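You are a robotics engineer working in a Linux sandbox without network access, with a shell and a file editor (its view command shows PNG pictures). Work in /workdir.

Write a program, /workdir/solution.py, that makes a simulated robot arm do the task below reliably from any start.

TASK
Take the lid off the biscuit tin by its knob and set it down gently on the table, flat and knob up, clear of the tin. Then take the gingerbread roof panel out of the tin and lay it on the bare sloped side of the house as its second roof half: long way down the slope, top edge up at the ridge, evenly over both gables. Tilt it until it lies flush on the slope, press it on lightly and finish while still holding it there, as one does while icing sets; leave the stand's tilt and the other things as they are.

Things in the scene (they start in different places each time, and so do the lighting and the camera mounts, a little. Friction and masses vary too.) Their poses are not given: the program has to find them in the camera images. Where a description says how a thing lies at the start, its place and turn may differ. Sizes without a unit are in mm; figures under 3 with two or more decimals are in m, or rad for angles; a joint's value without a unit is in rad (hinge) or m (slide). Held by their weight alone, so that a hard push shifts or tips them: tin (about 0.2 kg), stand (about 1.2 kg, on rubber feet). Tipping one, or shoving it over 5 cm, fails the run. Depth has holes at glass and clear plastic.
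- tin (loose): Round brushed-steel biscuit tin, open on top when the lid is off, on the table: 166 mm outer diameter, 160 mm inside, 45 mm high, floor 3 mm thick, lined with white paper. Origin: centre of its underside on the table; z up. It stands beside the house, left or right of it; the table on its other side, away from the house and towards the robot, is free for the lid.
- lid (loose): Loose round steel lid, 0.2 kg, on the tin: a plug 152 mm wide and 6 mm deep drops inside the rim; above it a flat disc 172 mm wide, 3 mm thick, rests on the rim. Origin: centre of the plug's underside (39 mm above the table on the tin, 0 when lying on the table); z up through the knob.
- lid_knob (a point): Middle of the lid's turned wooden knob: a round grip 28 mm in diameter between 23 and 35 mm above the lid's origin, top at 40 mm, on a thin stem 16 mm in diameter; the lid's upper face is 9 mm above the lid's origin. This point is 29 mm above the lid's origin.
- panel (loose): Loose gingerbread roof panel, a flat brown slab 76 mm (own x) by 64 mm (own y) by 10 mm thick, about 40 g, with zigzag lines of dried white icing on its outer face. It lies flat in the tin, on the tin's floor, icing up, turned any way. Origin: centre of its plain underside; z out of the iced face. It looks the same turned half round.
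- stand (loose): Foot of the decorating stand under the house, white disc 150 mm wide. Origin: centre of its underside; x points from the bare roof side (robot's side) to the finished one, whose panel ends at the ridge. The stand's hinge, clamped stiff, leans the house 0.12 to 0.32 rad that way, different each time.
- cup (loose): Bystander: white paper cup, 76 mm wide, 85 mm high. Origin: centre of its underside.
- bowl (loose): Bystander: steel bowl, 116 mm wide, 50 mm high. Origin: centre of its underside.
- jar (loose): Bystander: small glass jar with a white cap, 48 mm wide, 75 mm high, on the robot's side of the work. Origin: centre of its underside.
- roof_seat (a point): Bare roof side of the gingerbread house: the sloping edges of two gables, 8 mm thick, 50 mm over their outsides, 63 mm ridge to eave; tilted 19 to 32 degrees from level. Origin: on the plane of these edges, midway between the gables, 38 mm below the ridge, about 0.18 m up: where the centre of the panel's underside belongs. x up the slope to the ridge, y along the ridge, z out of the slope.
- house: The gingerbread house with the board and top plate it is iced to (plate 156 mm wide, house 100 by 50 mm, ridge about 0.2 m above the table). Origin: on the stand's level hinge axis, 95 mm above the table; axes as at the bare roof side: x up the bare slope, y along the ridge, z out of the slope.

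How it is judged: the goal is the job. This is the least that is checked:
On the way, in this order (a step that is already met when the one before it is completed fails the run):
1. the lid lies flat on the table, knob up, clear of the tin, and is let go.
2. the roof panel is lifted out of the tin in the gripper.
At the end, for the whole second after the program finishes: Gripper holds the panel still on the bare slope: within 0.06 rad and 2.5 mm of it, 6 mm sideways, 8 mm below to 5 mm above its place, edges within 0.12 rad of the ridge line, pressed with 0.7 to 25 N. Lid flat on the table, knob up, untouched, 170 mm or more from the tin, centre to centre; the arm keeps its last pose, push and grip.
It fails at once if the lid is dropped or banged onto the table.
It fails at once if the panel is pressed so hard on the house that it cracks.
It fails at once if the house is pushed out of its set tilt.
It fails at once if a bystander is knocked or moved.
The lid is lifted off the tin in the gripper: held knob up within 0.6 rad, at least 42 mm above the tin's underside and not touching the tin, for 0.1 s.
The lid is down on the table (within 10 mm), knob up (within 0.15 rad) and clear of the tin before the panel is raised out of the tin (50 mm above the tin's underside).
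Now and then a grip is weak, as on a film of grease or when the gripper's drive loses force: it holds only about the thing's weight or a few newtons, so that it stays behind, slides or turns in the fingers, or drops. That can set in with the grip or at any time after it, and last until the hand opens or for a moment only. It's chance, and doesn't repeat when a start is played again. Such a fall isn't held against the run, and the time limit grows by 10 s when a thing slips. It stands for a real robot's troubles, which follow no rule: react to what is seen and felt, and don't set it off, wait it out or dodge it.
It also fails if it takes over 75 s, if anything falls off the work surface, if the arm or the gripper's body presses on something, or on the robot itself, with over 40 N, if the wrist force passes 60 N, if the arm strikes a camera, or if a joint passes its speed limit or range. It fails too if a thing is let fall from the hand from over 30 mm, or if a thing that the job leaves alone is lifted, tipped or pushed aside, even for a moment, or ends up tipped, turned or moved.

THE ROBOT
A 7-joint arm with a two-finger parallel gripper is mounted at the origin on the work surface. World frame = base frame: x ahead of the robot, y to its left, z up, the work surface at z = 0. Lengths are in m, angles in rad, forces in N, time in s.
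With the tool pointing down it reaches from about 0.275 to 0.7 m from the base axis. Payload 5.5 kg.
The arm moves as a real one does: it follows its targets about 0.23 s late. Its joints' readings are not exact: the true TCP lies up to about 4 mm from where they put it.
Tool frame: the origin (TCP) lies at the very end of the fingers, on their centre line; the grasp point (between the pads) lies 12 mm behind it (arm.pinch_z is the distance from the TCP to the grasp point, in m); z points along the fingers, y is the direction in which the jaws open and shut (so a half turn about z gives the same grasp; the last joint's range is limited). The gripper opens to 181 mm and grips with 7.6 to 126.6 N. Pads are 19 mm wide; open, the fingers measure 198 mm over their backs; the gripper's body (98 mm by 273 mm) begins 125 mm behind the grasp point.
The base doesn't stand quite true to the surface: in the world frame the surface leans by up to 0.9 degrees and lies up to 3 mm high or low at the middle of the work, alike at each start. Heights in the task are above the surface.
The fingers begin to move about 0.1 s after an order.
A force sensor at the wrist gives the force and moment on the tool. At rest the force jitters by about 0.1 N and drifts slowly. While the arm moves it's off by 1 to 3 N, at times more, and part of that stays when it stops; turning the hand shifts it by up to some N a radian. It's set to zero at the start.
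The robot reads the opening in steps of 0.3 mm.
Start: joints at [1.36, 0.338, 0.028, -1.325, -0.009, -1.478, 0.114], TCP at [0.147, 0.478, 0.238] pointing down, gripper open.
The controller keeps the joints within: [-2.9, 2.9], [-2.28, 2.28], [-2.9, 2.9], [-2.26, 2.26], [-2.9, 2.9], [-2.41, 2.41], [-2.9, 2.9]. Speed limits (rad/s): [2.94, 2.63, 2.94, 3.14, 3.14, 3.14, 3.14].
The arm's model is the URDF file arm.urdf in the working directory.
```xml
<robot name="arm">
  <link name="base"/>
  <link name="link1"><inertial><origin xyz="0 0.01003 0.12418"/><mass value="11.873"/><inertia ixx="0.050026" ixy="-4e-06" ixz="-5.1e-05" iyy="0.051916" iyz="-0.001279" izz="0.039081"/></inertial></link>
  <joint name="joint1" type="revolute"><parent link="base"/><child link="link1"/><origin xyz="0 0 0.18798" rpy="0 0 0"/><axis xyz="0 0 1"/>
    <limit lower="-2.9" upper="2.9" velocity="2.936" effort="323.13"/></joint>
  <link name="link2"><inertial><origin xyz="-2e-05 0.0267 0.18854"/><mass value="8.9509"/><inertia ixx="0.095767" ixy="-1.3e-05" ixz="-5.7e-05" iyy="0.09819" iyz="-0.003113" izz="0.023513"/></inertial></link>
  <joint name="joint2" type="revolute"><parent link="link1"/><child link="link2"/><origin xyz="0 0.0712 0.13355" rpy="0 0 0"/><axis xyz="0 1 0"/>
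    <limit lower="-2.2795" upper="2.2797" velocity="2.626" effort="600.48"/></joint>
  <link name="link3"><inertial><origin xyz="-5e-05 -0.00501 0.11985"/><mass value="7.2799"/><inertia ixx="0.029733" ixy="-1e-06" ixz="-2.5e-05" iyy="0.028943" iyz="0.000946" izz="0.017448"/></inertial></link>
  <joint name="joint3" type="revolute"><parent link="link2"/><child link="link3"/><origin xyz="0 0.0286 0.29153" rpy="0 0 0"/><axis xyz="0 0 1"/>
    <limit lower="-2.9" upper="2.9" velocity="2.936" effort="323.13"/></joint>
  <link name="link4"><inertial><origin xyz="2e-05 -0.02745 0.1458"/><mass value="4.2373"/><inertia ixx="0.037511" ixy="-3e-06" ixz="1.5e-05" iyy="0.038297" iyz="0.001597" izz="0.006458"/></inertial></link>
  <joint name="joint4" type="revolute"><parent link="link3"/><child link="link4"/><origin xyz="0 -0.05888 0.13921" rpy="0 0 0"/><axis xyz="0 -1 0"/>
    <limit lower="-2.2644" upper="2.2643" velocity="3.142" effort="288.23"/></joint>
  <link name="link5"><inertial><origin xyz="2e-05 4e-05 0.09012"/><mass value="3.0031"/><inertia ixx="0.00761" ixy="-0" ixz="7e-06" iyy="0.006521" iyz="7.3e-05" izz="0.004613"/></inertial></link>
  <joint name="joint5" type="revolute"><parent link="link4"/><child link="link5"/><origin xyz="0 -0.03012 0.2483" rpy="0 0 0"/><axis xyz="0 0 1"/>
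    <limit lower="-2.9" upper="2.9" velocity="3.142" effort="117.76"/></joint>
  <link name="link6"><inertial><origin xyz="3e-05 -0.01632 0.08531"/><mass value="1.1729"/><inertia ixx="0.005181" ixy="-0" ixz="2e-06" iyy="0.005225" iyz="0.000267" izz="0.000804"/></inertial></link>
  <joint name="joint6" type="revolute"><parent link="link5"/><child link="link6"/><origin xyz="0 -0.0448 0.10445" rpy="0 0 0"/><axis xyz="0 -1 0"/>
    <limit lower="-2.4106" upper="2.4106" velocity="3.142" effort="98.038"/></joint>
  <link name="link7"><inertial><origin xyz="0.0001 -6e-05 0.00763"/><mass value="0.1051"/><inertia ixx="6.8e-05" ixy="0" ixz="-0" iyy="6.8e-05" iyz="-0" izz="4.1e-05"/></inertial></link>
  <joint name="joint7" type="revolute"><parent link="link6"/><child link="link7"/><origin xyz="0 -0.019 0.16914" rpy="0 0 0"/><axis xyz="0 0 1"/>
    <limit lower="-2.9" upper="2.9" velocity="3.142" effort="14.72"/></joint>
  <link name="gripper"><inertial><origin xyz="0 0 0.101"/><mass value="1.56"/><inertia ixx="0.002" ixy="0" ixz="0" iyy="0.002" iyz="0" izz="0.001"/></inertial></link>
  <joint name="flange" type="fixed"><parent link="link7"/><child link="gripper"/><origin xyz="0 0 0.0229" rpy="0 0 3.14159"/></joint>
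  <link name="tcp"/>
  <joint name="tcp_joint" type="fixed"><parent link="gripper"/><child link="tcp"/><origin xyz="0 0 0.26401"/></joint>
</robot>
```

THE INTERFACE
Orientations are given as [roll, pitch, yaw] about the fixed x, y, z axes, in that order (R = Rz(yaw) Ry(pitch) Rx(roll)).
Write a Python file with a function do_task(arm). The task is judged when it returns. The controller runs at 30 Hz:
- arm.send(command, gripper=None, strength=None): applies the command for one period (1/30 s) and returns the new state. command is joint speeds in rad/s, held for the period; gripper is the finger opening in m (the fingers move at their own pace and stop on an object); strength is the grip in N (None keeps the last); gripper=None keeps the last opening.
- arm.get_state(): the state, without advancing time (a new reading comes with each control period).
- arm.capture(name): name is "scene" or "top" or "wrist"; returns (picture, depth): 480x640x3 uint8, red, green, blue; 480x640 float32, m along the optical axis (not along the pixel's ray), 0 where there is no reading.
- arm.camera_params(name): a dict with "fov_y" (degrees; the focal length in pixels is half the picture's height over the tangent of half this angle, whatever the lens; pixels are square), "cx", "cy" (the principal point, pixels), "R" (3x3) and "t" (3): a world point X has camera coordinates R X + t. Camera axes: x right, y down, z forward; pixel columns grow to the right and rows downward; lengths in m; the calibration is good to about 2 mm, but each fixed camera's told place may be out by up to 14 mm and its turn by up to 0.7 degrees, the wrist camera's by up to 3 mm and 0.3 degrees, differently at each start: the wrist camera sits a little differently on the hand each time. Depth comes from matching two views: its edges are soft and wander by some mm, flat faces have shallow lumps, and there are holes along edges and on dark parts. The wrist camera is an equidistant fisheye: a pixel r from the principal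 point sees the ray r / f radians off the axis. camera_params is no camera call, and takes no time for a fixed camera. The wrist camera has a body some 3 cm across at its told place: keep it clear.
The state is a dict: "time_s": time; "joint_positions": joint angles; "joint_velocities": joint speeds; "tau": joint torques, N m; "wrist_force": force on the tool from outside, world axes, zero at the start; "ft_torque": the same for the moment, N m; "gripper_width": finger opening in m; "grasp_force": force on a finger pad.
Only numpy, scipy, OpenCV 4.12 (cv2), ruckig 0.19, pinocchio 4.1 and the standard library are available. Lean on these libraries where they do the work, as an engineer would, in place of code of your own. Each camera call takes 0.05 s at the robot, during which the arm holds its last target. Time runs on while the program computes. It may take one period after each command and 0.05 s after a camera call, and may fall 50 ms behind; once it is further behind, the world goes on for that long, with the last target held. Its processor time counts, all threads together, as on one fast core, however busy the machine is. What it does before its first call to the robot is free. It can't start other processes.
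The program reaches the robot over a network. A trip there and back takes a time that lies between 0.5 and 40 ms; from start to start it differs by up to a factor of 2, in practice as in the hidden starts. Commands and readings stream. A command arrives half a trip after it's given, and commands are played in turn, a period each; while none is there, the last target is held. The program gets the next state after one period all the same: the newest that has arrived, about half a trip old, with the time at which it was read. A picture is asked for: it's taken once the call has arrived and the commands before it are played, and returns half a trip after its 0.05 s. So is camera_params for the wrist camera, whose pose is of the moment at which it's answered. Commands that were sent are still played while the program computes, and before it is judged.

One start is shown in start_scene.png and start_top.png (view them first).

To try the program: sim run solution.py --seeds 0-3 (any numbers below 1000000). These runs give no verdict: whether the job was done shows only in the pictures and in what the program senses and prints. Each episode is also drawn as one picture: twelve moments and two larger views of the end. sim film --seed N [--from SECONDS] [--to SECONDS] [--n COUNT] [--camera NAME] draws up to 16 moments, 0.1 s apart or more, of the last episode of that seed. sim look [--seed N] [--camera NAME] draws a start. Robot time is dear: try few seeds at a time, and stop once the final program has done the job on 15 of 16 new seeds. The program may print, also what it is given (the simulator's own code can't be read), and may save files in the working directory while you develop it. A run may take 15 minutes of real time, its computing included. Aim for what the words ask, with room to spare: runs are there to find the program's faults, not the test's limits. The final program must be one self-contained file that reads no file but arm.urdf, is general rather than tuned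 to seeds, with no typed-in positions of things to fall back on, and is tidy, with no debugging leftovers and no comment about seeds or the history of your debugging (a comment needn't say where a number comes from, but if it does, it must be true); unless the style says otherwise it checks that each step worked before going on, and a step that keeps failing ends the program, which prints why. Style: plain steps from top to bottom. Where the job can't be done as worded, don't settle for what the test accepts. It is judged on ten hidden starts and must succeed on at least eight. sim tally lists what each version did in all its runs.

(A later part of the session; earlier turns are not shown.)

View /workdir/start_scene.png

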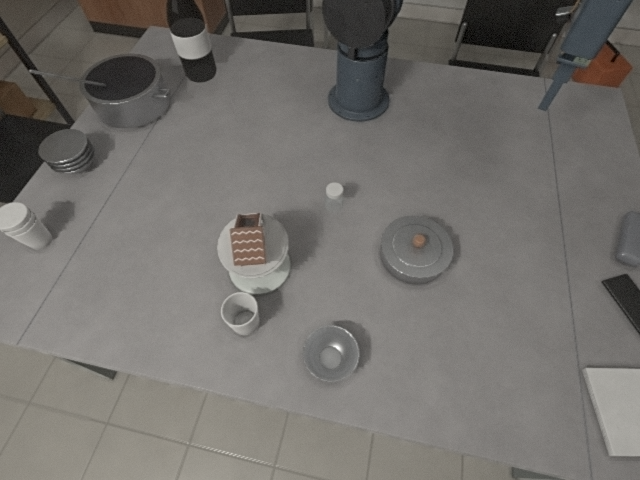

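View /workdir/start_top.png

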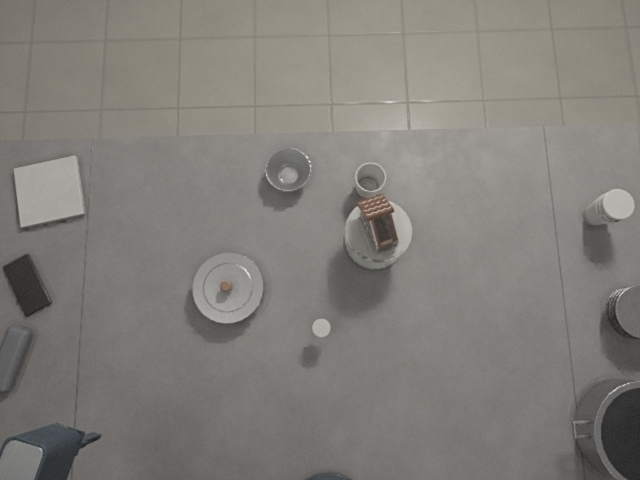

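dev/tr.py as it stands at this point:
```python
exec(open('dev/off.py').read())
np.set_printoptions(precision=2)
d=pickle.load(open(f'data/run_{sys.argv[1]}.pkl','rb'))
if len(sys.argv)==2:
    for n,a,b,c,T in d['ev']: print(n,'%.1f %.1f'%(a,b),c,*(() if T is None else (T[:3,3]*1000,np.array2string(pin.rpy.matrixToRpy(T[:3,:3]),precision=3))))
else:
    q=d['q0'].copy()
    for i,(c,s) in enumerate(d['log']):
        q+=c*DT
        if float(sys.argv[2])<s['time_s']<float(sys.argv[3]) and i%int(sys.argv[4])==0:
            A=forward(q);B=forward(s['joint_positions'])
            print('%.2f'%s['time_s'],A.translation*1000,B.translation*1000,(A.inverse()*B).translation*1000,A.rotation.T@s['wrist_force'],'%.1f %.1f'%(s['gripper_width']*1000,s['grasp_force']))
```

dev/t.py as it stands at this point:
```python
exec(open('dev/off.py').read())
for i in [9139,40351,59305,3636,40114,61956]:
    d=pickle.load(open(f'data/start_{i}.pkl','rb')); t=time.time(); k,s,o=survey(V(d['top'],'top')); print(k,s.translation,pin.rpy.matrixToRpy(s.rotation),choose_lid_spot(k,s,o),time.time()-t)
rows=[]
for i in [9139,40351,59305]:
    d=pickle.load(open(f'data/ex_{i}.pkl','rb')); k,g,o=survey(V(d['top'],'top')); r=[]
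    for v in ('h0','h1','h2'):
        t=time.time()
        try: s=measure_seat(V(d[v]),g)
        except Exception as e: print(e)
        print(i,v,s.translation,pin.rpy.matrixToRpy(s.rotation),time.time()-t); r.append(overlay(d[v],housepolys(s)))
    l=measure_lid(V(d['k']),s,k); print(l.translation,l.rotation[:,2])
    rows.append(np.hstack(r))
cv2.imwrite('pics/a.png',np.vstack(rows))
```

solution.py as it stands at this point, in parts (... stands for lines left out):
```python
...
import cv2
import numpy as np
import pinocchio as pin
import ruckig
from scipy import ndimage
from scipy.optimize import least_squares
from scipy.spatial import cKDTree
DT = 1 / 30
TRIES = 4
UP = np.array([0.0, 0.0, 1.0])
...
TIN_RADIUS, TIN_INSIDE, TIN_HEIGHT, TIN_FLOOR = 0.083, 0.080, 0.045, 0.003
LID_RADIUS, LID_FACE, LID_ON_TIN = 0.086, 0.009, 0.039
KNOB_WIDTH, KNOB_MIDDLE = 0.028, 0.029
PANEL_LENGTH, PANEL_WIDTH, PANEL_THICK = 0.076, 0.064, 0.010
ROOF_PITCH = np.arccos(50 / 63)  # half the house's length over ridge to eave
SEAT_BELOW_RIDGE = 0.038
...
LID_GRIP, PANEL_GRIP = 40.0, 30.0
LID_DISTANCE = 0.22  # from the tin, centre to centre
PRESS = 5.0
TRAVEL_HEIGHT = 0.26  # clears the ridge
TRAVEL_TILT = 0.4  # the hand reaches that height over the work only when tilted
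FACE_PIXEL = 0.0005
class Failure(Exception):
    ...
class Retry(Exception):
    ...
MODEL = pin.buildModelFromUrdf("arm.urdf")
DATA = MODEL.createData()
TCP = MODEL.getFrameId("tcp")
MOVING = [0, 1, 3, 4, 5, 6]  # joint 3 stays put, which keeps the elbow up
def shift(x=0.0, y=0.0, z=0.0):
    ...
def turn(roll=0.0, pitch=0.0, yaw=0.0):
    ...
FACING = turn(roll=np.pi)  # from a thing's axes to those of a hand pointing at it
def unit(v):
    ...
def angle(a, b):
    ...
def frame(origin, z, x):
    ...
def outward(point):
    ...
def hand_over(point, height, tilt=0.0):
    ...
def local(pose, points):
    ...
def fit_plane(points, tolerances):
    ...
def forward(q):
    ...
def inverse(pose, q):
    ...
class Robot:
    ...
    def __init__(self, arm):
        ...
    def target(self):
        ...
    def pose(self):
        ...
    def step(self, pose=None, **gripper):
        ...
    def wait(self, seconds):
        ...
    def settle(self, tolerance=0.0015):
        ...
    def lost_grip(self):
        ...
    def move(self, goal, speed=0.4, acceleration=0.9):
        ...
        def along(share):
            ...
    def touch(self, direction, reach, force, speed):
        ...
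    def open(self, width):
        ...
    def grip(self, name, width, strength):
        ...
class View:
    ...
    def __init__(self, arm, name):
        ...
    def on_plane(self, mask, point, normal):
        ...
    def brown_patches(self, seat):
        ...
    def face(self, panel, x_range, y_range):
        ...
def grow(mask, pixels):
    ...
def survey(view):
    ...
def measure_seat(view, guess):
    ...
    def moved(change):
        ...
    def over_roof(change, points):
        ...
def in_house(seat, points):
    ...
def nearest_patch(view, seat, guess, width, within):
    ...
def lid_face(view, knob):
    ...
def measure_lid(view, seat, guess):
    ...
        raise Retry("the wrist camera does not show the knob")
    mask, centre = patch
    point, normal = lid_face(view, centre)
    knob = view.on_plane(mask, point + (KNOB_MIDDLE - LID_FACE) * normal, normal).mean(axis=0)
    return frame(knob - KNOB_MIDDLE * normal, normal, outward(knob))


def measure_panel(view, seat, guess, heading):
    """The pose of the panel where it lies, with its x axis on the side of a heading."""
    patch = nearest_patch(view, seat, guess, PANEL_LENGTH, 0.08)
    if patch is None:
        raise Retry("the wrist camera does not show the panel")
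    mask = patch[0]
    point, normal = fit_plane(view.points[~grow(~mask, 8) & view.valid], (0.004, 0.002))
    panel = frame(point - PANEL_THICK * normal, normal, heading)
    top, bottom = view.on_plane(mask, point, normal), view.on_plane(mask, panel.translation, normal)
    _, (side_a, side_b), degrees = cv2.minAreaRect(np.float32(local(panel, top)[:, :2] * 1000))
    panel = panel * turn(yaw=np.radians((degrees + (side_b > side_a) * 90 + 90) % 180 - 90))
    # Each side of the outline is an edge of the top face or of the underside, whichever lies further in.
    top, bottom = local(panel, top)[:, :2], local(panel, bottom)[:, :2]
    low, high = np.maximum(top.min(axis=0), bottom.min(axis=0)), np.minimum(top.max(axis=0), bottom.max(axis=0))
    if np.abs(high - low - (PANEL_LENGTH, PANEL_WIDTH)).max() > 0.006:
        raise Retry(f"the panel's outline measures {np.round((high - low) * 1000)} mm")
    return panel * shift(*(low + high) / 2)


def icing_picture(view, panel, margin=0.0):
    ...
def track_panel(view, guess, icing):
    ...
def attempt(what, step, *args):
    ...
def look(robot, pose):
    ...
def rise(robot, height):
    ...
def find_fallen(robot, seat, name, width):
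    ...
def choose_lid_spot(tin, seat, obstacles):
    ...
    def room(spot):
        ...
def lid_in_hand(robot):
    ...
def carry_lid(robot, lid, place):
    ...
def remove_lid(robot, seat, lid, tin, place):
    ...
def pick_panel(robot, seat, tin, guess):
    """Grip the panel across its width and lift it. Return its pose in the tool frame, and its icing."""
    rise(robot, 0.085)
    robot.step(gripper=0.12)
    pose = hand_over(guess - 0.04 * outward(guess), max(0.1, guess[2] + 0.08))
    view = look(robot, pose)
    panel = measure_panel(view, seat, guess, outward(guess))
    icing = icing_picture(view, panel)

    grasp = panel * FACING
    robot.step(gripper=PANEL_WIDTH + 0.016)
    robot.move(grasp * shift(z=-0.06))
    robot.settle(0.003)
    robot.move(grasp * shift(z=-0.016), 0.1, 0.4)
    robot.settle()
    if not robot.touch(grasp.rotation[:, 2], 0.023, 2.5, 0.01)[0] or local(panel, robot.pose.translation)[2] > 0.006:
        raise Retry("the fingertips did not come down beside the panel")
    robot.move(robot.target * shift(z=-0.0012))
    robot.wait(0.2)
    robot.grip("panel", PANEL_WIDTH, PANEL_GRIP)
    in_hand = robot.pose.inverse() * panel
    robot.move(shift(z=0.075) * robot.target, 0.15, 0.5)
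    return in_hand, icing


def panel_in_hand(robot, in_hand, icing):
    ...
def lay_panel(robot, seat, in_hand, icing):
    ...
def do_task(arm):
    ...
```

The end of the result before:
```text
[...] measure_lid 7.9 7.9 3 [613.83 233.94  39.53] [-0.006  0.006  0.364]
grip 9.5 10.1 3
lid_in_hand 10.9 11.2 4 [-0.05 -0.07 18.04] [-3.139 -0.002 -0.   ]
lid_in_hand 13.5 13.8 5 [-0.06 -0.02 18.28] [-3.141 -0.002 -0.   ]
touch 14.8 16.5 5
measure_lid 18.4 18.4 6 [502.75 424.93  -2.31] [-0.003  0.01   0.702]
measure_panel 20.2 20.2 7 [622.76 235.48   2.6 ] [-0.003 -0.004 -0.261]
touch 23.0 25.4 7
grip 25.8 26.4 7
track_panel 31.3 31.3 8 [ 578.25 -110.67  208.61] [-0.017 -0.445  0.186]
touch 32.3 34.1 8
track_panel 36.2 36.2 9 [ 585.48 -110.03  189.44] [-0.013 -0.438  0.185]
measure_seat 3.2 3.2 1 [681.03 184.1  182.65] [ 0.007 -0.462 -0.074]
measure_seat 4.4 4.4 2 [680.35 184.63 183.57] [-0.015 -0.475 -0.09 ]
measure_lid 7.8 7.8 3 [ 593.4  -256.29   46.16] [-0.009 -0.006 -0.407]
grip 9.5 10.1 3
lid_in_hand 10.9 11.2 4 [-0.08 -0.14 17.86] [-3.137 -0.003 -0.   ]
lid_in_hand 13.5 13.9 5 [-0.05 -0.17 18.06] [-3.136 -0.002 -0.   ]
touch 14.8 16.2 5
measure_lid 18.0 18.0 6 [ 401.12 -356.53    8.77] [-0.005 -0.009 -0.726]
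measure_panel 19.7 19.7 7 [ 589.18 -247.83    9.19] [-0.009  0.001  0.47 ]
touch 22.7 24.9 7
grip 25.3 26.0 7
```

```bash
cd /workdir; python3 dev/tr.py 9139 14.5 17.2 3; echo; python3 dev/tr.py 9139 22 26.8 3; echo; python3 dev/tr.py 9139 31.5 38 3
cat > dev/sheet.py <<'E'
exec(open('dev/off.py').read())
rows=[]
for i in sys.argv[2:]:
    d=pickle.load(open(f'data/run_{i}.pkl','rb'))
    rows+=[cv2.putText(c[0][40:380,130:560,::-1].copy(),'%s %d %.1f'%(i,j,c[3]['time_s']),(5,15),0,.5,(0,0,255)) for j,c in enumerate(d['caps']) if j>=int(sys.argv[1])]
while len(rows)%4: rows.append(rows[0]*0)
cv2.imwrite('pics/a.png',np.vstack([np.hstack(rows[i:i+4]) for i in range(0,len(rows),4)]))
E
python3 dev/sheet.py 4 9139 40351
```

View /workdir/pics/a.png

```text
14.51 [503.22 424.02  24.74] [503.29 424.25  30.26] [ 0.17 -0.11 -5.53] [0.3  0.13 1.8 ] 27.0 40.0
14.61 [503.22 424.02  24.66] [503.11 424.17  27.45] [-0.   -0.17 -2.78] [-0.07  0.41  2.44] 27.0 40.0
14.71 [503.22 424.02  24.66] [503.12 424.23  26.04] [ 0.06 -0.22 -1.38] [0.14 0.25 2.51] 27.0 40.0
14.81 [503.22 424.02  24.66] [503.27 424.39  25.62] [ 0.27 -0.25 -0.95] [0.42 0.19 2.26] 27.0 40.0
14.91 [503.22 424.02  24.66] [503.34 424.48  25.47] [ 0.39 -0.27 -0.81] [0.04 0.14 2.38] 27.0 40.0
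15.01 [503.22 424.02  24.66] [503.36 424.5   25.4 ] [ 0.41 -0.27 -0.74] [-0.02  0.13  2.29] 27.0 40.0
15.11 [503.22 424.02  23.86] [503.37 424.51  25.35] [ 0.43 -0.27 -1.49] [0.26 0.2  2.4 ] 27.0 40.0
15.21 [503.22 424.02  23.06] [503.43 424.58  25.19] [ 0.51 -0.28 -2.13] [0.03 0.24 2.12] 27.0 40.0
15.31 [503.22 424.02  22.26] [503.33 424.5   24.39] [ 0.39 -0.29 -2.12] [-0.06  0.1   2.45] 27.0 40.0
15.41 [503.22 424.02  21.46] [503.43 424.2   23.49] [ 0.27  0.01 -2.03] [-0.04  0.75  1.95] 27.0 40.0
15.51 [503.22 424.02  20.66] [503.6  424.06  22.75] [ 0.3   0.23 -2.09] [-0.07  0.21  2.29] 27.0 40.0
15.61 [503.22 424.02  19.86] [503.68 424.04  22.07] [ 0.36  0.29 -2.2 ] [0.04 0.39 2.31] 27.0 40.0
15.71 [503.22 424.02  19.06] [503.74 424.03  21.34] [ 0.4   0.33 -2.28] [0.45 0.36 2.05] 27.0 40.0
15.81 [503.22 424.02  18.26] [503.76 424.03  20.56] [ 0.41  0.35 -2.3 ] [0.1  0.33 2.22] 27.0 40.0
15.91 [503.22 424.02  17.46] [503.76 424.01  19.76] [ 0.4   0.37 -2.29] [ 0.42 -0.04  2.47] 27.0 40.0
16.01 [503.22 424.02  16.66] [503.78 424.    18.97] [ 0.41  0.38 -2.3 ] [ 0.15 -0.03  2.04] 27.0 40.0
16.11 [503.22 424.02  15.86] [503.78 424.    18.17] [ 0.41  0.38 -2.3 ] [0.15 0.16 2.24] 27.0 40.0
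16.21 [503.22 424.02  15.06] [503.79 424.01  17.37] [ 0.42  0.39 -2.31] [0.   0.31 2.45] 27.0 40.0
16.31 [503.22 424.02  14.26] [503.78 424.01  16.57] [ 0.41  0.38 -2.31] [-0.12  0.4   2.21] 27.0 40.0
16.41 [503.22 424.02  13.46] [503.8  424.01  15.79] [ 0.43  0.4  -2.32] [-0.32  0.15 -1.6 ] 27.0 40.0
16.51 [503.22 424.02  15.73] [504.01 424.12  15.72] [0.67 0.43 0.01] [ -2.49   0.02 -14.76] 27.0 40.0
16.61 [503.22 424.02  15.73] [504.09 424.2   15.72] [0.79 0.42 0.01] [ -2.28   0.3  -14.44] 27.0 40.0
16.71 [503.22 424.02  15.73] [504.03 424.23  15.64] [0.76 0.36 0.09] [ 0.31 -0.17  0.01] 40.5 0.0
16.81 [503.22 424.02  15.73] [504.03 424.22  15.63] [0.76 0.37 0.09] [ 0.08 -0.21  0.2 ] 56.8 0.0
16.91 [503.22 424.02  16.  ] [504.05 424.22  15.64] [0.76 0.38 0.36] [ 0.21  0.25 -0.03] 59.6 0.0
17.01 [503.22 424.02  19.9 ] [504.04 424.22  15.64] [0.78 0.35 4.26] [0.19 0.2  0.08] 59.9 0.0
17.11 [503.22 424.02  31.7 ] [503.39 423.72  15.63] [ 0.03  0.27 16.07] [ 1.01  0.09 -0.77] 59.9 0.0

22.02 [622.56 235.7   57.64] [622.66 236.22  62.93] [-0.01 -0.52 -5.29] [ 0.54  0.2  -0.11] 80.1 0.0
22.12 [622.59 235.67  49.87] [622.44 236.03  62.16] [ -0.18  -0.27 -12.29] [ 0.08  0.98 -0.39] 80.1 0.0
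22.22 [622.62 235.63  40.1 ] [625.64 237.5   59.86] [  2.52  -2.52 -19.75] [ 1.26 -0.06 -1.23] 80.1 0.0
22.32 [622.66 235.59  30.43] [625.53 237.5   52.39] [  2.38  -2.52 -21.96] [ 0.77 -0.6  -0.99] 80.1 0.0
22.42 [622.69 235.56  22.98] [623.85 236.58  42.25] [  0.95  -1.23 -19.26] [-0.08  0.42  0.31] 80.1 0.0
22.52 [622.7  235.55  19.35] [623.18 235.95  32.89] [  0.42  -0.48 -13.54] [ 0.21 -0.38 -0.03] 80.1 0.0
22.62 [622.7  235.54  18.61] [622.82 235.71  25.87] [ 0.1  -0.17 -7.27] [-0.31  0.88  0.06] 80.1 0.0
22.72 [622.7  235.54  18.6 ] [622.78 235.71  21.96] [ 0.05 -0.17 -3.36] [0.55 0.51 0.26] 80.1 0.0
22.82 [622.7  235.54  18.6 ] [623.06 235.83  20.48] [ 0.28 -0.37 -1.88] [ 0.72 -0.14  0.36] 80.1 0.0
22.92 [622.7  235.54  18.6 ] [623.31 235.95  20.04] [ 0.49 -0.55 -1.44] [ 0.51  0.2  -0.23] 80.1 0.0
23.02 [622.7  235.54  18.6 ] [623.35 235.98  19.77] [ 0.52 -0.58 -1.17] [ 0.39  0.25 -0.3 ] 80.1 0.0
23.12 [622.7  235.54  18.6 ] [623.4  235.56  19.55] [ 0.67 -0.19 -0.95] [ 0.49  0.27 -0.16] 80.1 0.0
23.22 [622.7  235.54  18.6 ] [623.39 235.27  19.39] [ 0.74  0.09 -0.78] [ 0.39  0.19 -0.09] 80.1 0.0
23.32 [622.7  235.54  17.6 ] [623.36 235.26  19.25] [ 0.71  0.11 -1.65] [ 0.46  0.25 -0.16] 80.1 0.0
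23.42 [622.71 235.54  16.6 ] [623.39 235.29  18.92] [ 0.73  0.07 -2.32] [ 0.37  0.22 -0.19] 80.1 0.0
23.52 [622.71 235.53  15.6 ] [623.35 235.28  18.19] [ 0.7   0.09 -2.59] [ 0.23 -0.08 -0.08] 80.1 0.0
23.62 [622.72 235.53  14.6 ] [623.28 235.27  17.24] [ 0.62  0.11 -2.63] [ 0.55  0.38 -0.04] 80.1 0.0
23.72 [622.72 235.52  13.6 ] [623.24 235.27  16.24] [ 0.58  0.11 -2.64] [ 0.22  0.4  -0.41] 80.1 0.0
23.82 [622.72 235.52  12.6 ] [623.24 235.29  15.26] [ 0.57  0.09 -2.66] [ 0.76  0.44 -0.02] 80.1 0.0
23.92 [622.73 235.52  11.6 ] [623.23 235.32  14.29] [ 0.55  0.06 -2.68] [0.65 0.61 0.09] 80.1 0.0
24.02 [622.73 235.51  10.6 ] [623.23 235.35  13.3 ] [ 0.54  0.04 -2.7 ] [0.22 0.18 0.23] 80.1 0.0
24.12 [622.73 235.51   9.6 ] [623.23 235.37  12.31] [ 0.53  0.01 -2.7 ] [ 0.57  0.13 -0.  ] 80.1 0.0
24.22 [622.74 235.5    8.6 ] [623.36 235.13  11.35] [ 0.71  0.2  -2.75] [ 0.95  0.39 -0.42] 80.1 0.0
24.32 [622.74 235.5    7.6 ] [623.39 235.1   10.36] [ 0.75  0.23 -2.75] [ 0.49  0.43 -0.18] 80.1 0.0
24.42 [622.74 235.5    6.6 ] [623.38 235.12   9.36] [ 0.73  0.21 -2.75] [ 0.58  0.49 -0.3 ] 80.1 0.0
24.52 [622.75 235.49   5.6 ] [623.38 235.14   8.36] [ 0.71  0.19 -2.75] [ 0.37  0.72 -0.33] 80.1 0.0
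24.62 [622.75 235.49   4.6 ] [623.37 235.16   7.35] [ 0.7   0.17 -2.75] [ 0.54  0.04 -0.24] 80.1 0.0
24.72 [622.76 235.48   3.6 ] [623.36 235.18   6.35] [ 0.68  0.14 -2.75] [0.05 0.55 0.03] 80.1 0.0
24.82 [622.76 235.48   2.6 ] [623.36 235.21   5.35] [ 0.66  0.12 -2.75] [0.12 0.4  0.06] 80.1 0.0
24.92 [622.76 235.48   1.6 ] [623.34 235.24   4.34] [ 0.63  0.09 -2.74] [ 0.39  0.3  -0.04] 80.1 0.0
25.02 [622.77 235.47   0.6 ] [623.34 235.25   3.34] [ 0.62  0.07 -2.74] [ 0.4   0.46 -0.13] 80.1 0.0
25.12 [622.77 235.47  -0.4 ] [623.33 235.27   2.34] [ 0.61  0.06 -2.74] [0.43 0.62 0.07] 80.1 0.0
25.22 [622.77 235.46  -1.4 ] [623.32 235.29   1.34] [ 0.58  0.03 -2.73] [ 0.73  0.57 -0.25] 80.1 0.0
25.32 [622.77 235.47  -0.49] [623.37 235.28   1.08] [ 0.63  0.03 -1.57] [ -4.08   0.68 -22.71] 80.1 11.3
25.42 [622.76 235.48   1.34] [623.55 235.32   1.09] [ 0.8  -0.06  0.26] [ -2.94   1.99 -23.02] 80.1 11.5
25.52 [622.76 235.48   2.27] [623.55 235.32   1.09] [ 0.8  -0.05  1.18] [ -3.02   1.85 -22.88] 80.1 11.5
25.62 [622.76 235.48   2.29] [623.55 235.32   1.09] [ 0.8  -0.06  1.2 ] [ -2.87   2.03 -22.83] 80.1 11.5
25.72 [622.76 235.48   2.29] [623.55 235.32   1.09] [ 0.8  -0.05  1.2 ] [ -3.2    1.85 -22.83] 80.1 11.5
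25.82 [622.76 235.48   2.29] [623.55 235.32   1.09] [ 0.8  -0.06  1.2 ] [ -3.12   2.03 -22.96] 80.1 11.5
25.92 [622.76 235.48   2.29] [623.72 235.05   1.11] [1.03 0.16 1.18] [  0.53   3.27 -16.36] 72.8 8.2
26.02 [622.76 235.48   2.29] [623.71 235.09   1.1 ] [1.02 0.12 1.19] [  0.68   1.8  -14.86] 63.9 36.7
26.12 [622.76 235.48   2.29] [623.72 235.09   1.1 ] [1.02 0.12 1.19] [  0.61   1.83 -14.88] 63.9 36.7
26.22 [622.76 235.48   2.29] [623.72 235.09   1.1 ] [1.02 0.12 1.19] [  0.57   1.75 -14.82] 63.9 36.7
26.32 [622.76 235.48   2.29] [623.72 235.09   1.1 ] [1.02 0.13 1.19] [  0.67   1.84 -14.86] 63.9 36.7
26.42 [622.76 235.48   2.3 ] [623.72 235.09   1.1 ] [1.02 0.12 1.21] [  0.77   1.79 -14.85] 63.9 36.7
26.52 [622.76 235.48   3.47] [623.72 235.09   1.1 ] [1.02 0.12 2.37] [  0.56   1.71 -14.89] 63.9 36.7
26.62 [622.76 235.48   8.49] [623.72 235.08   1.1 ] [0.99 0.11 7.39] [  0.7    1.77 -14.78] 63.9 36.7
26.72 [622.76 235.48  18.47] [622.75 234.67   1.11] [ 0.12  0.73 17.36] [  2.75  -1.88 -13.3 ] 63.5 34.9

31.57 [ 579.68 -111.1   204.19] [ 579.39 -111.09  207.13] [ 1.   -0.03 -2.78] [ 0.34  0.43 -0.13] 63.5 30.0
31.67 [ 580.87 -111.05  200.86] [ 579.77 -111.08  206.44] [ 1.41 -0.1  -5.51] [ 0.4   0.29 -0.09] 63.5 30.0
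31.77 [ 582.19 -110.99  197.16] [ 580.49 -111.05  204.59] [ 1.67 -0.17 -7.44] [ 0.48 -0.17  0.06] 63.5 30.0
31.87 [ 583.24 -110.95  194.21] [ 581.39 -110.97  201.54] [ 1.5  -0.24 -7.4 ] [ 0.15 -0.01  0.2 ] 63.5 30.0
31.97 [ 583.7  -110.93  192.91] [ 582.31 -110.88  198.08] [ 0.99 -0.24 -5.26] [-0.04  0.2   0.18] 63.5 30.0
32.07 [ 583.77 -110.93  192.72] [ 583.03 -110.81  195.32] [ 0.48 -0.22 -2.65] [0.27 0.05 0.34] 63.5 30.0
32.17 [ 583.77 -110.93  192.72] [ 583.56 -110.79  193.94] [ 0.35 -0.16 -1.17] [ 0.27  0.16 -0.04] 63.5 30.0
32.27 [ 583.77 -110.93  192.72] [ 583.93 -110.82  193.62] [ 0.55 -0.07 -0.73] [0.07 0.37 0.15] 63.5 30.0
32.37 [ 583.77 -110.93  192.72] [ 584.14 -110.84  193.63] [ 0.74 -0.01 -0.66] [ 0.1   0.21 -0.04] 63.5 30.0
32.47 [ 583.77 -110.93  192.72] [ 584.22 -110.84  193.59] [ 0.78  0.   -0.58] [ 0.22  0.36 -0.05] 63.5 30.0
32.57 [ 583.88 -110.91  192.48] [ 584.22 -110.83  193.47] [ 0.74 -0.   -0.74] [ 0.19  0.19 -0.02] 63.5 30.0
32.67 [ 584.05 -110.88  192.12] [ 584.26 -110.84  193.33] [ 0.71  0.01 -1.  ] [0.27 0.4  0.17] 63.5 30.0
32.77 [ 584.22 -110.86  191.76] [ 584.36 -110.82  193.07] [ 0.69  0.   -1.12] [0.41 0.34 0.25] 63.5 30.0
32.87 [ 584.39 -110.83  191.4 ] [ 584.48 -110.79  192.72] [ 0.65 -0.01 -1.15] [0.39 0.41 0.08] 63.5 30.0
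32.97 [ 584.56 -110.8   191.04] [ 584.62 -110.76  192.34] [ 0.62 -0.02 -1.15] [0.09 0.44 0.06] 63.5 30.0
33.07 [ 584.73 -110.78  190.68] [ 584.78 -110.73  191.98] [ 0.62 -0.02 -1.15] [ 0.24  0.26 -0.04] 63.5 30.0
33.17 [ 584.9  -110.75  190.31] [ 584.96 -110.7   191.63] [ 0.63 -0.02 -1.16] [0.49 0.28 0.06] 63.5 30.0
33.27 [ 585.06 -110.73  189.95] [ 585.12 -110.68  191.27] [ 0.63 -0.02 -1.17] [0.54 0.39 0.08] 63.5 30.0
33.37 [ 585.23 -110.7   189.59] [ 585.29 -110.66  190.92] [ 0.63 -0.02 -1.17] [ 0.3   0.53 -0.05] 63.5 30.0
33.47 [ 585.4  -110.67  189.23] [ 585.46 -110.63  190.56] [ 0.63 -0.02 -1.17] [ 0.28  0.29 -0.28] 63.5 30.0
33.57 [ 585.57 -110.65  188.87] [ 585.63 -110.6   190.2 ] [ 0.63 -0.02 -1.17] [0.34 0.26 0.17] 63.5 30.0
33.67 [ 585.74 -110.62  188.51] [ 585.8  -110.58  189.83] [ 0.62 -0.02 -1.17] [ 0.46  0.44 -0.06] 63.5 30.0
33.77 [ 585.91 -110.6   188.14] [ 585.97 -110.55  189.48] [ 0.63 -0.02 -1.17] [0.42 0.34 0.34] 63.5 30.0
33.87 [ 586.08 -110.57  187.78] [ 586.14 -110.53  189.11] [ 0.63 -0.02 -1.17] [0.29 0.29 0.02] 63.5 30.0
33.97 [ 586.25 -110.54  187.42] [ 586.31 -110.5   188.75] [ 0.63 -0.02 -1.17] [ 0.03  0.39 -0.12] 63.5 30.0
34.07 [ 586.1  -110.57  187.74] [ 586.51 -110.48  188.56] [ 0.73 -0.   -0.56] [  0.14  -1.   -12.12] 63.5 30.0
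34.17 [ 585.81 -110.61  188.36] [ 586.57 -110.47  188.55] [ 0.78 -0.    0.16] [ -0.19  -1.17 -14.52] 63.5 30.0
34.27 [ 585.77 -110.62  188.44] [ 586.57 -110.47  188.55] [0.78 0.   0.25] [  0.13  -1.29 -14.66] 63.5 30.0
34.37 [ 585.73 -110.62  188.53] [ 586.57 -110.47  188.55] [ 0.78 -0.    0.35] [  0.08  -1.13 -14.77] 63.5 30.0
34.47 [ 585.69 -110.63  188.62] [ 586.57 -110.47  188.55] [ 0.78 -0.    0.45] [ -0.02  -1.22 -14.5 ] 63.5 30.0
34.57 [ 585.65 -110.64  188.71] [ 586.57 -110.47  188.55] [ 0.78 -0.    0.55] [ -0.01  -1.16 -14.73] 63.5 30.0
34.67 [ 585.6  -110.64  188.8 ] [ 586.57 -110.47  188.55] [ 0.78 -0.    0.64] [  0.12  -1.24 -14.65] 63.5 30.0
34.77 [ 585.56 -110.65  188.89] [ 586.57 -110.47  188.55] [ 0.78 -0.    0.74] [ -0.05  -1.32 -14.56] 63.5 30.0
34.87 [ 585.52 -110.66  188.97] [ 586.57 -110.46  188.55] [ 0.78 -0.    0.84] [ -0.02  -1.27 -14.68] 63.5 30.0
34.97 [ 585.48 -110.66  189.06] [ 586.57 -110.47  188.55] [ 0.78 -0.    0.94] [  0.03  -1.23 -14.61] 63.5 30.0
35.07 [ 585.44 -110.67  189.15] [ 586.57 -110.46  188.55] [ 0.78 -0.    1.04] [ -0.01  -1.22 -14.66] 63.5 30.0
35.17 [ 585.4  -110.67  189.24] [ 586.57 -110.47  188.55] [0.78 0.   1.13] [ -0.16  -1.35 -14.58] 63.5 30.0
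35.27 [ 585.36 -110.68  189.33] [ 586.57 -110.47  188.55] [0.78 0.   1.23] [  0.05  -1.21 -14.69] 63.5 30.0
35.37 [ 585.32 -110.69  189.41] [ 586.57 -110.46  188.55] [ 0.78 -0.    1.33] [  0.13  -1.34 -14.72] 63.5 30.0
35.47 [ 585.27 -110.69  189.5 ] [ 586.57 -110.47  188.55] [ 0.78 -0.    1.43] [ -0.15  -1.1  -14.77] 63.5 30.0
35.57 [ 585.23 -110.7   189.59] [ 586.57 -110.47  188.55] [ 0.78 -0.    1.52] [ -0.07  -1.29 -14.71] 63.5 30.0
35.67 [ 585.19 -110.71  189.68] [ 586.57 -110.47  188.55] [ 0.78 -0.    1.62] [  0.    -1.19 -14.81] 63.5 30.0
35.77 [ 585.15 -110.71  189.77] [ 586.57 -110.46  188.55] [ 0.78 -0.01  1.73] [ -0.06  -1.14 -14.78] 63.5 30.0
35.87 [ 585.11 -110.72  189.86] [ 586.57 -110.47  188.55] [0.78 0.   1.82] [  0.07  -1.29 -14.61] 63.5 30.0
35.97 [ 585.07 -110.73  189.95] [ 586.57 -110.47  188.55] [ 0.78 -0.    1.92] [  0.01  -1.19 -14.62] 63.5 30.0
36.07 [ 585.02 -110.73  190.04] [ 586.57 -110.47  188.55] [0.78 0.   2.02] [  0.07  -1.27 -14.48] 63.5 30.0
36.23 [ 585.01 -110.73  190.06] [ 586.57 -110.47  188.55] [0.78 0.   2.05] [  0.08  -1.26 -14.67] 63.5 30.0
36.33 [ 585.01 -110.73  190.06] [ 586.57 -110.47  188.55] [0.78 0.   2.05] [ -0.07  -1.21 -14.66] 63.5 30.0
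36.42 [ 585.01 -110.73  190.06] [ 586.57 -110.47  188.55] [0.78 0.   2.05] [ -0.09  -1.17 -14.74] 63.5 30.0
36.52 [ 585.01 -110.73  190.06] [ 586.57 -110.47  188.55] [0.78 0.   2.05] [ -0.03  -1.23 -14.68] 63.5 30.0
36.62 [ 585.01 -110.73  190.06] [ 586.58 -110.47  188.55] [0.79 0.   2.05] [ -0.17  -1.22 -14.59] 63.5 30.0
36.73 [ 585.01 -110.73  190.06] [ 586.57 -110.47  188.55] [0.78 0.   2.05] [ -0.05  -1.18 -14.6 ] 63.5 30.0
36.83 [ 585.01 -110.73  190.06] [ 586.57 -110.47  188.55] [0.78 0.   2.05] [  0.13  -1.34 -14.6 ] 63.5 30.0
36.92 [ 585.01 -110.73  190.06] [ 586.57 -110.47  188.55] [ 0.78 -0.    2.05] [ -0.04  -1.23 -14.69] 63.5 30.0
37.02 [ 585.01 -110.73  190.06] [ 586.57 -110.46  188.55] [ 0.78 -0.    2.05] [  0.03  -1.33 -14.64] 63.5 30.0
37.12 [ 585.01 -110.73  190.06] [ 586.57 -110.47  188.55] [0.78 0.   2.05] [ -0.02  -1.31 -14.67] 63.5 30.0
```

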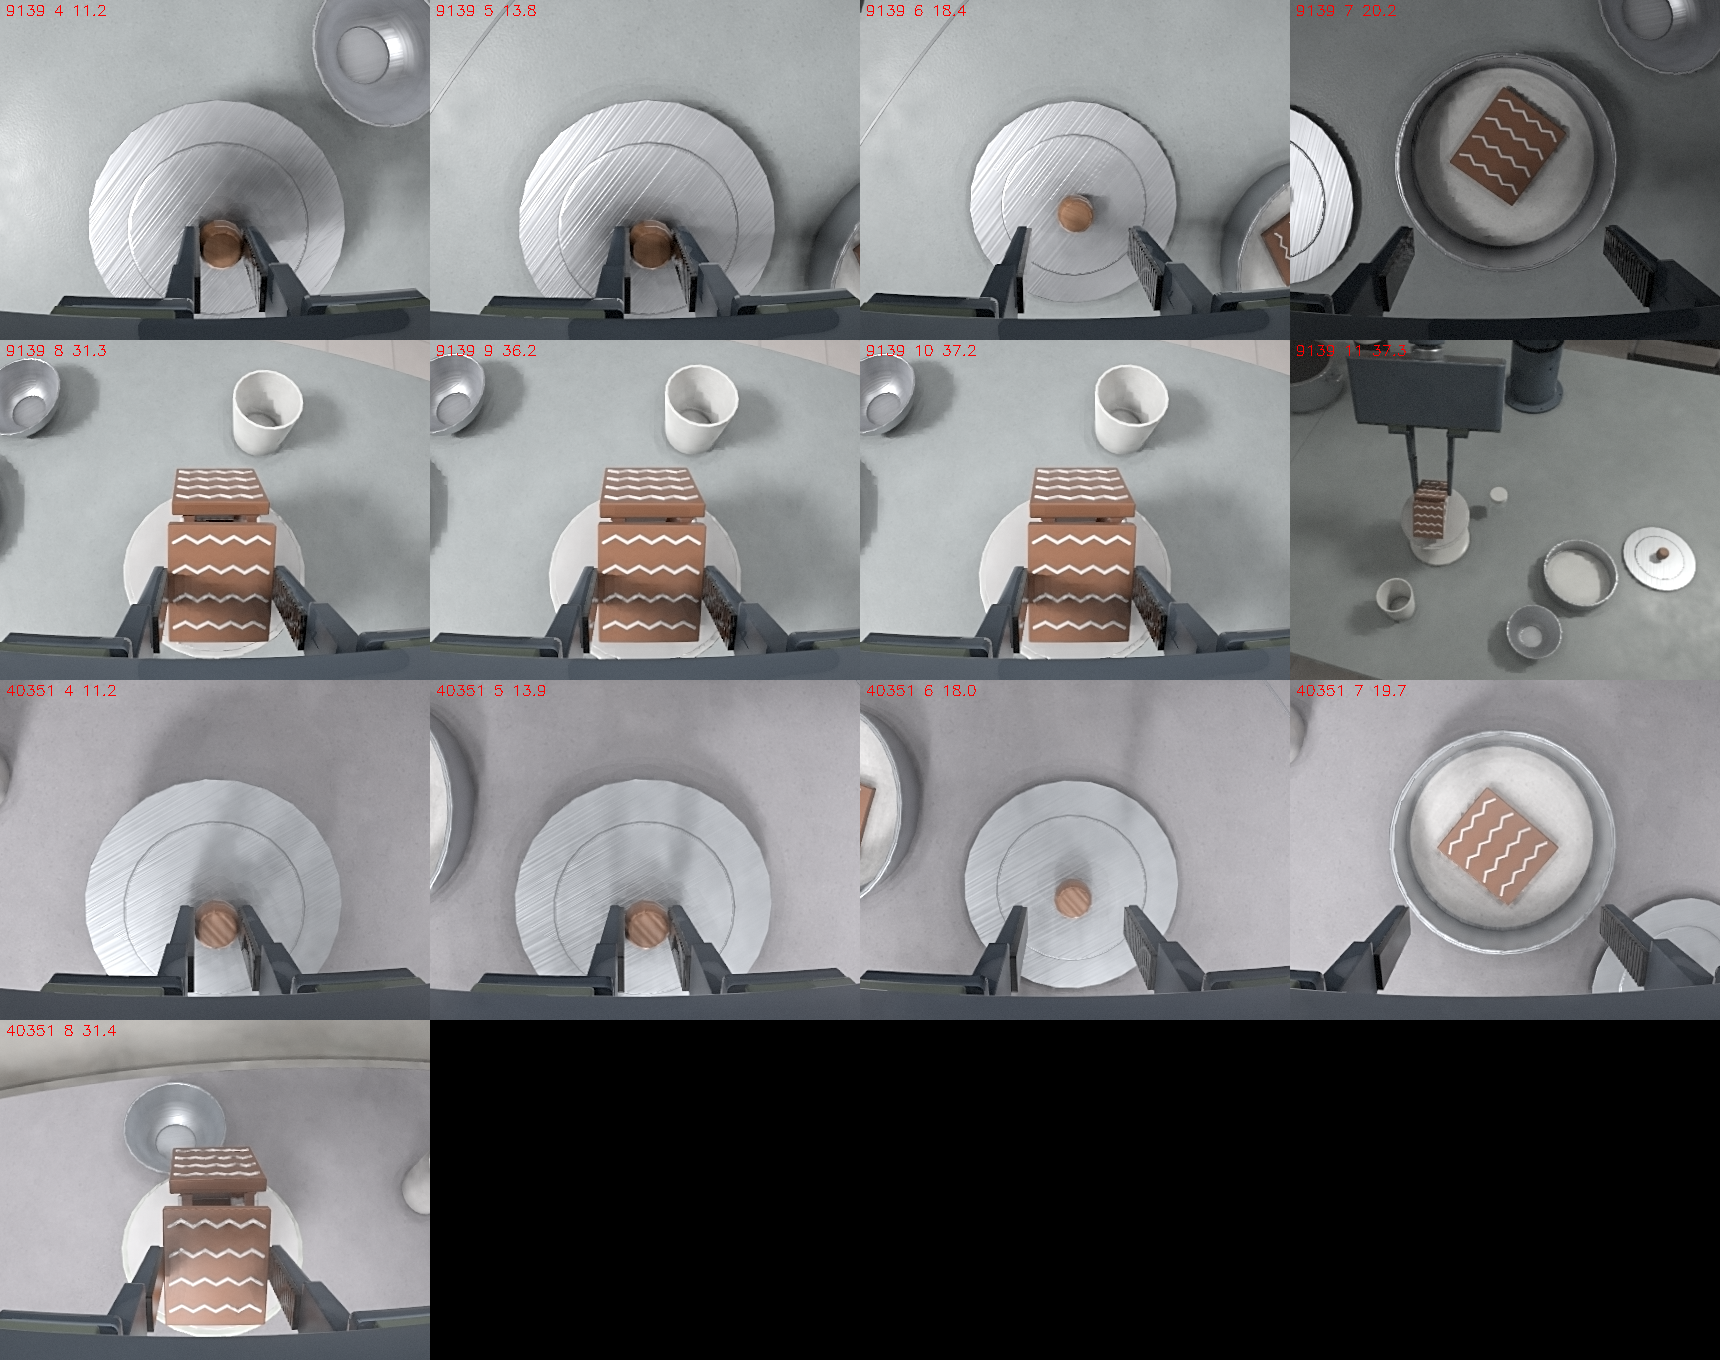

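```bash
cd /workdir; cat > dev/t.py <<'E'
exec(open('dev/off.py').read())
rows=[]
for i in (9139,40351):
    d=pickle.load(open(f'data/run_{i}.pkl','rb'))
    P=pin.SE3([e for e in d['ev'] if e[0]=='measure_panel'][0][4]); tg=[e for e in d['ev'] if e[0]=='grip'][1][2]
    st=min(d['log'],key=lambda l:abs(l[1]['time_s']-tg))[1]; ih=forward(st['joint_positions']).inverse()*P; print(ih.translation)
    ic=icing_picture(V(d['caps'][7]),P); c=d['caps'][8]; G=forward(c[3]['joint_positions'])*ih; v=V(c)
    pts=v.points[v.brown&v.valid]; x,y,z=local(G,pts).T; m=(abs(x)<.028)&(abs(y)<.022)&(abs(z-.01)<.015); print(fit_plane(local(G,pts[m]),(.004,.002)))
    b=icing_picture(v,G,.008); print(cv2.minMaxLoc(cv2.matchTemplate(b,ic,cv2.TM_CCOEFF_NORMED)))
    rows.append(np.hstack([cv2.cvtColor(cv2.resize(u,(560,480)),cv2.COLOR_GRAY2BGR) for u in (icing_picture(V(d['caps'][7]),P,.008),b)]+[overlay(c,[(G,rect(-38,38,32,10))],3,(200,360,260,440))]))
cv2.imwrite('pics/a.png',np.vstack(rows))
E
python3 dev/t.py; python3 dev/tr.py 40351 24.6 32 8
```

View /workdir/pics/a.png

```text
[-0.001  -0.0001 -0.0015]
(array([0.0012, 0.0001, 0.0096]), array([-0.0014,  0.0026,  1.    ]))
(-0.14876434206962585, 0.760409951210022, (10, 17), (17, 17))
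[-0.     -0.0013 -0.0007]
(array([-0.0001, -0.0001,  0.0097]), array([-0.    ,  0.0048,  1.    ]))
(-0.28223931789398193, 0.6034881472587585, (15, 20), (9, 20))
24.73 [ 589.18 -247.85    6.85] [ 589.41 -248.43    9.57] [-0.06  0.64 -2.71] [ 0.33 -0.24 -0.16] 80.1 0.0
25.00 [ 589.18 -247.83    8.77] [ 589.85 -248.62    8.5 ] [0.25 1.   0.27] [ -2.9   -3.62 -20.82] 79.8 10.3
25.27 [ 589.17 -247.83    9.71] [ 589.85 -248.61    8.5 ] [0.25 1.   1.22] [ -2.9   -3.54 -20.89] 79.8 10.4
25.53 [ 589.17 -247.83    9.71] [ 589.83 -249.01    8.53] [0.05 1.34 1.19] [  0.03   2.7  -11.12] 66.6 5.7
25.80 [ 589.17 -247.83    9.71] [ 589.81 -249.01    8.53] [0.04 1.33 1.19] [ -0.18   1.01 -12.18] 63.9 35.0
26.07 [ 589.17 -247.83   10.21] [ 589.81 -249.01    8.53] [0.03 1.32 1.69] [ -0.28   0.93 -12.14] 63.9 35.0
26.33 [ 589.17 -247.83   30.21] [ 587.49 -248.26    8.68] [-1.68 -0.56 21.53] [ 2.3   2.11 -7.13] 63.9 32.9
26.60 [ 589.17 -247.83   68.53] [ 586.94 -248.8    35.88] [-2.42 -0.43 32.64] [ 0.15 -0.62  1.17] 63.5 30.0
26.87 [ 589.17 -247.83   84.56] [ 589.77 -250.11   72.93] [-0.5   2.21 11.65] [-0.27 -0.34 -0.5 ] 63.5 30.0
27.13 [ 589.17 -247.83   88.94] [ 589.05 -248.98   83.29] [-0.66  0.91  5.65] [-0.13  0.27  0.2 ] 63.5 30.0
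27.40 [ 589.17 -247.83  124.32] [ 591.44 -247.96   96.99] [-0.28 -0.28 27.43] [ 0.31 -0.26  0.94] 63.5 30.0
27.67 [ 589.17 -247.83  185.64] [ 591.17 -248.57  138.62] [-8.85 -1.53 46.21] [0.61 0.98 0.37] 63.5 30.0
27.93 [ 589.17 -247.83  239.93] [ 591.06 -248.94  199.86] [-11.99  -0.24  38.3 ] [-0.14 -0.06 -0.49] 63.5 30.0
28.20 [ 589.17 -247.83  259.65] [ 589.91 -249.29  247.65] [-3.51  1.06 11.54] [-1.11 -0.52 -0.63] 63.5 30.0
28.47 [ 589.74 -243.7   259.86] [ 589.65 -249.14  262.02] [ 2.69  5.05 -1.2 ] [-0.15  0.27 -0.34] 63.5 30.0
28.73 [ 596.79 -192.21  258.11] [ 590.91 -235.24  258.87] [ 9.13 42.34  3.17] [-0.74  1.55 -0.15] 63.5 30.0
29.00 [610.57 -91.6  254.7 ] [ 600.5  -171.99  257.9 ] [13.38 79.92  2.85] [ 0.8  -0.04 -0.27] 63.5 30.0
29.27 [625.03  14.02 251.12] [614.79 -72.93 255.37] [ 9.47 87.15  0.46] [-1.56  0.67  1.63] 63.5 30.0
29.53 [639.2  117.45 247.61] [626.69  31.23 253.46] [ 2.31 87.19 -4.25] [-1.32  0.56  1.29] 63.5 30.0
29.80 [647.64 179.07 245.52] [639.97 128.27 248.52] [-1.11 51.36 -3.06] [-1.45 -1.02  0.45] 63.5 30.0
30.07 [648.76 187.19 245.23] [645.97 177.61 246.19] [-1.27  9.82 -1.56] [-0.25 -1.4  -0.14] 63.5 30.0
30.33 [653.22 186.63 236.49] [649.04 184.43 245.31] [ 0.51  2.75 -9.61] [-0.28 -0.22 -0.24] 63.5 30.0
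30.60 [665.9  185.07 211.68] [658.63 189.62 235.41] [  4.07  -3.45 -24.67] [ 0.64 -0.61 -0.71] 63.5 30.0
30.87 [671.43 184.39 200.87] [667.55 185.07 209.73] [ 0.58 -0.17 -9.68] [-1.11  0.74  0.37] 63.5 30.0
31.13 [671.47 184.38 200.79] [671.48 184.11 202.79] [ 0.95  0.3  -1.75] [-0.58 -0.09  0.28] 63.5 30.0
31.40 [671.47 184.38 200.79] [671.91 184.2  202.1 ] [ 1.01  0.16 -0.95] [-0.7   0.06 -0.11] 63.5 30.0
```

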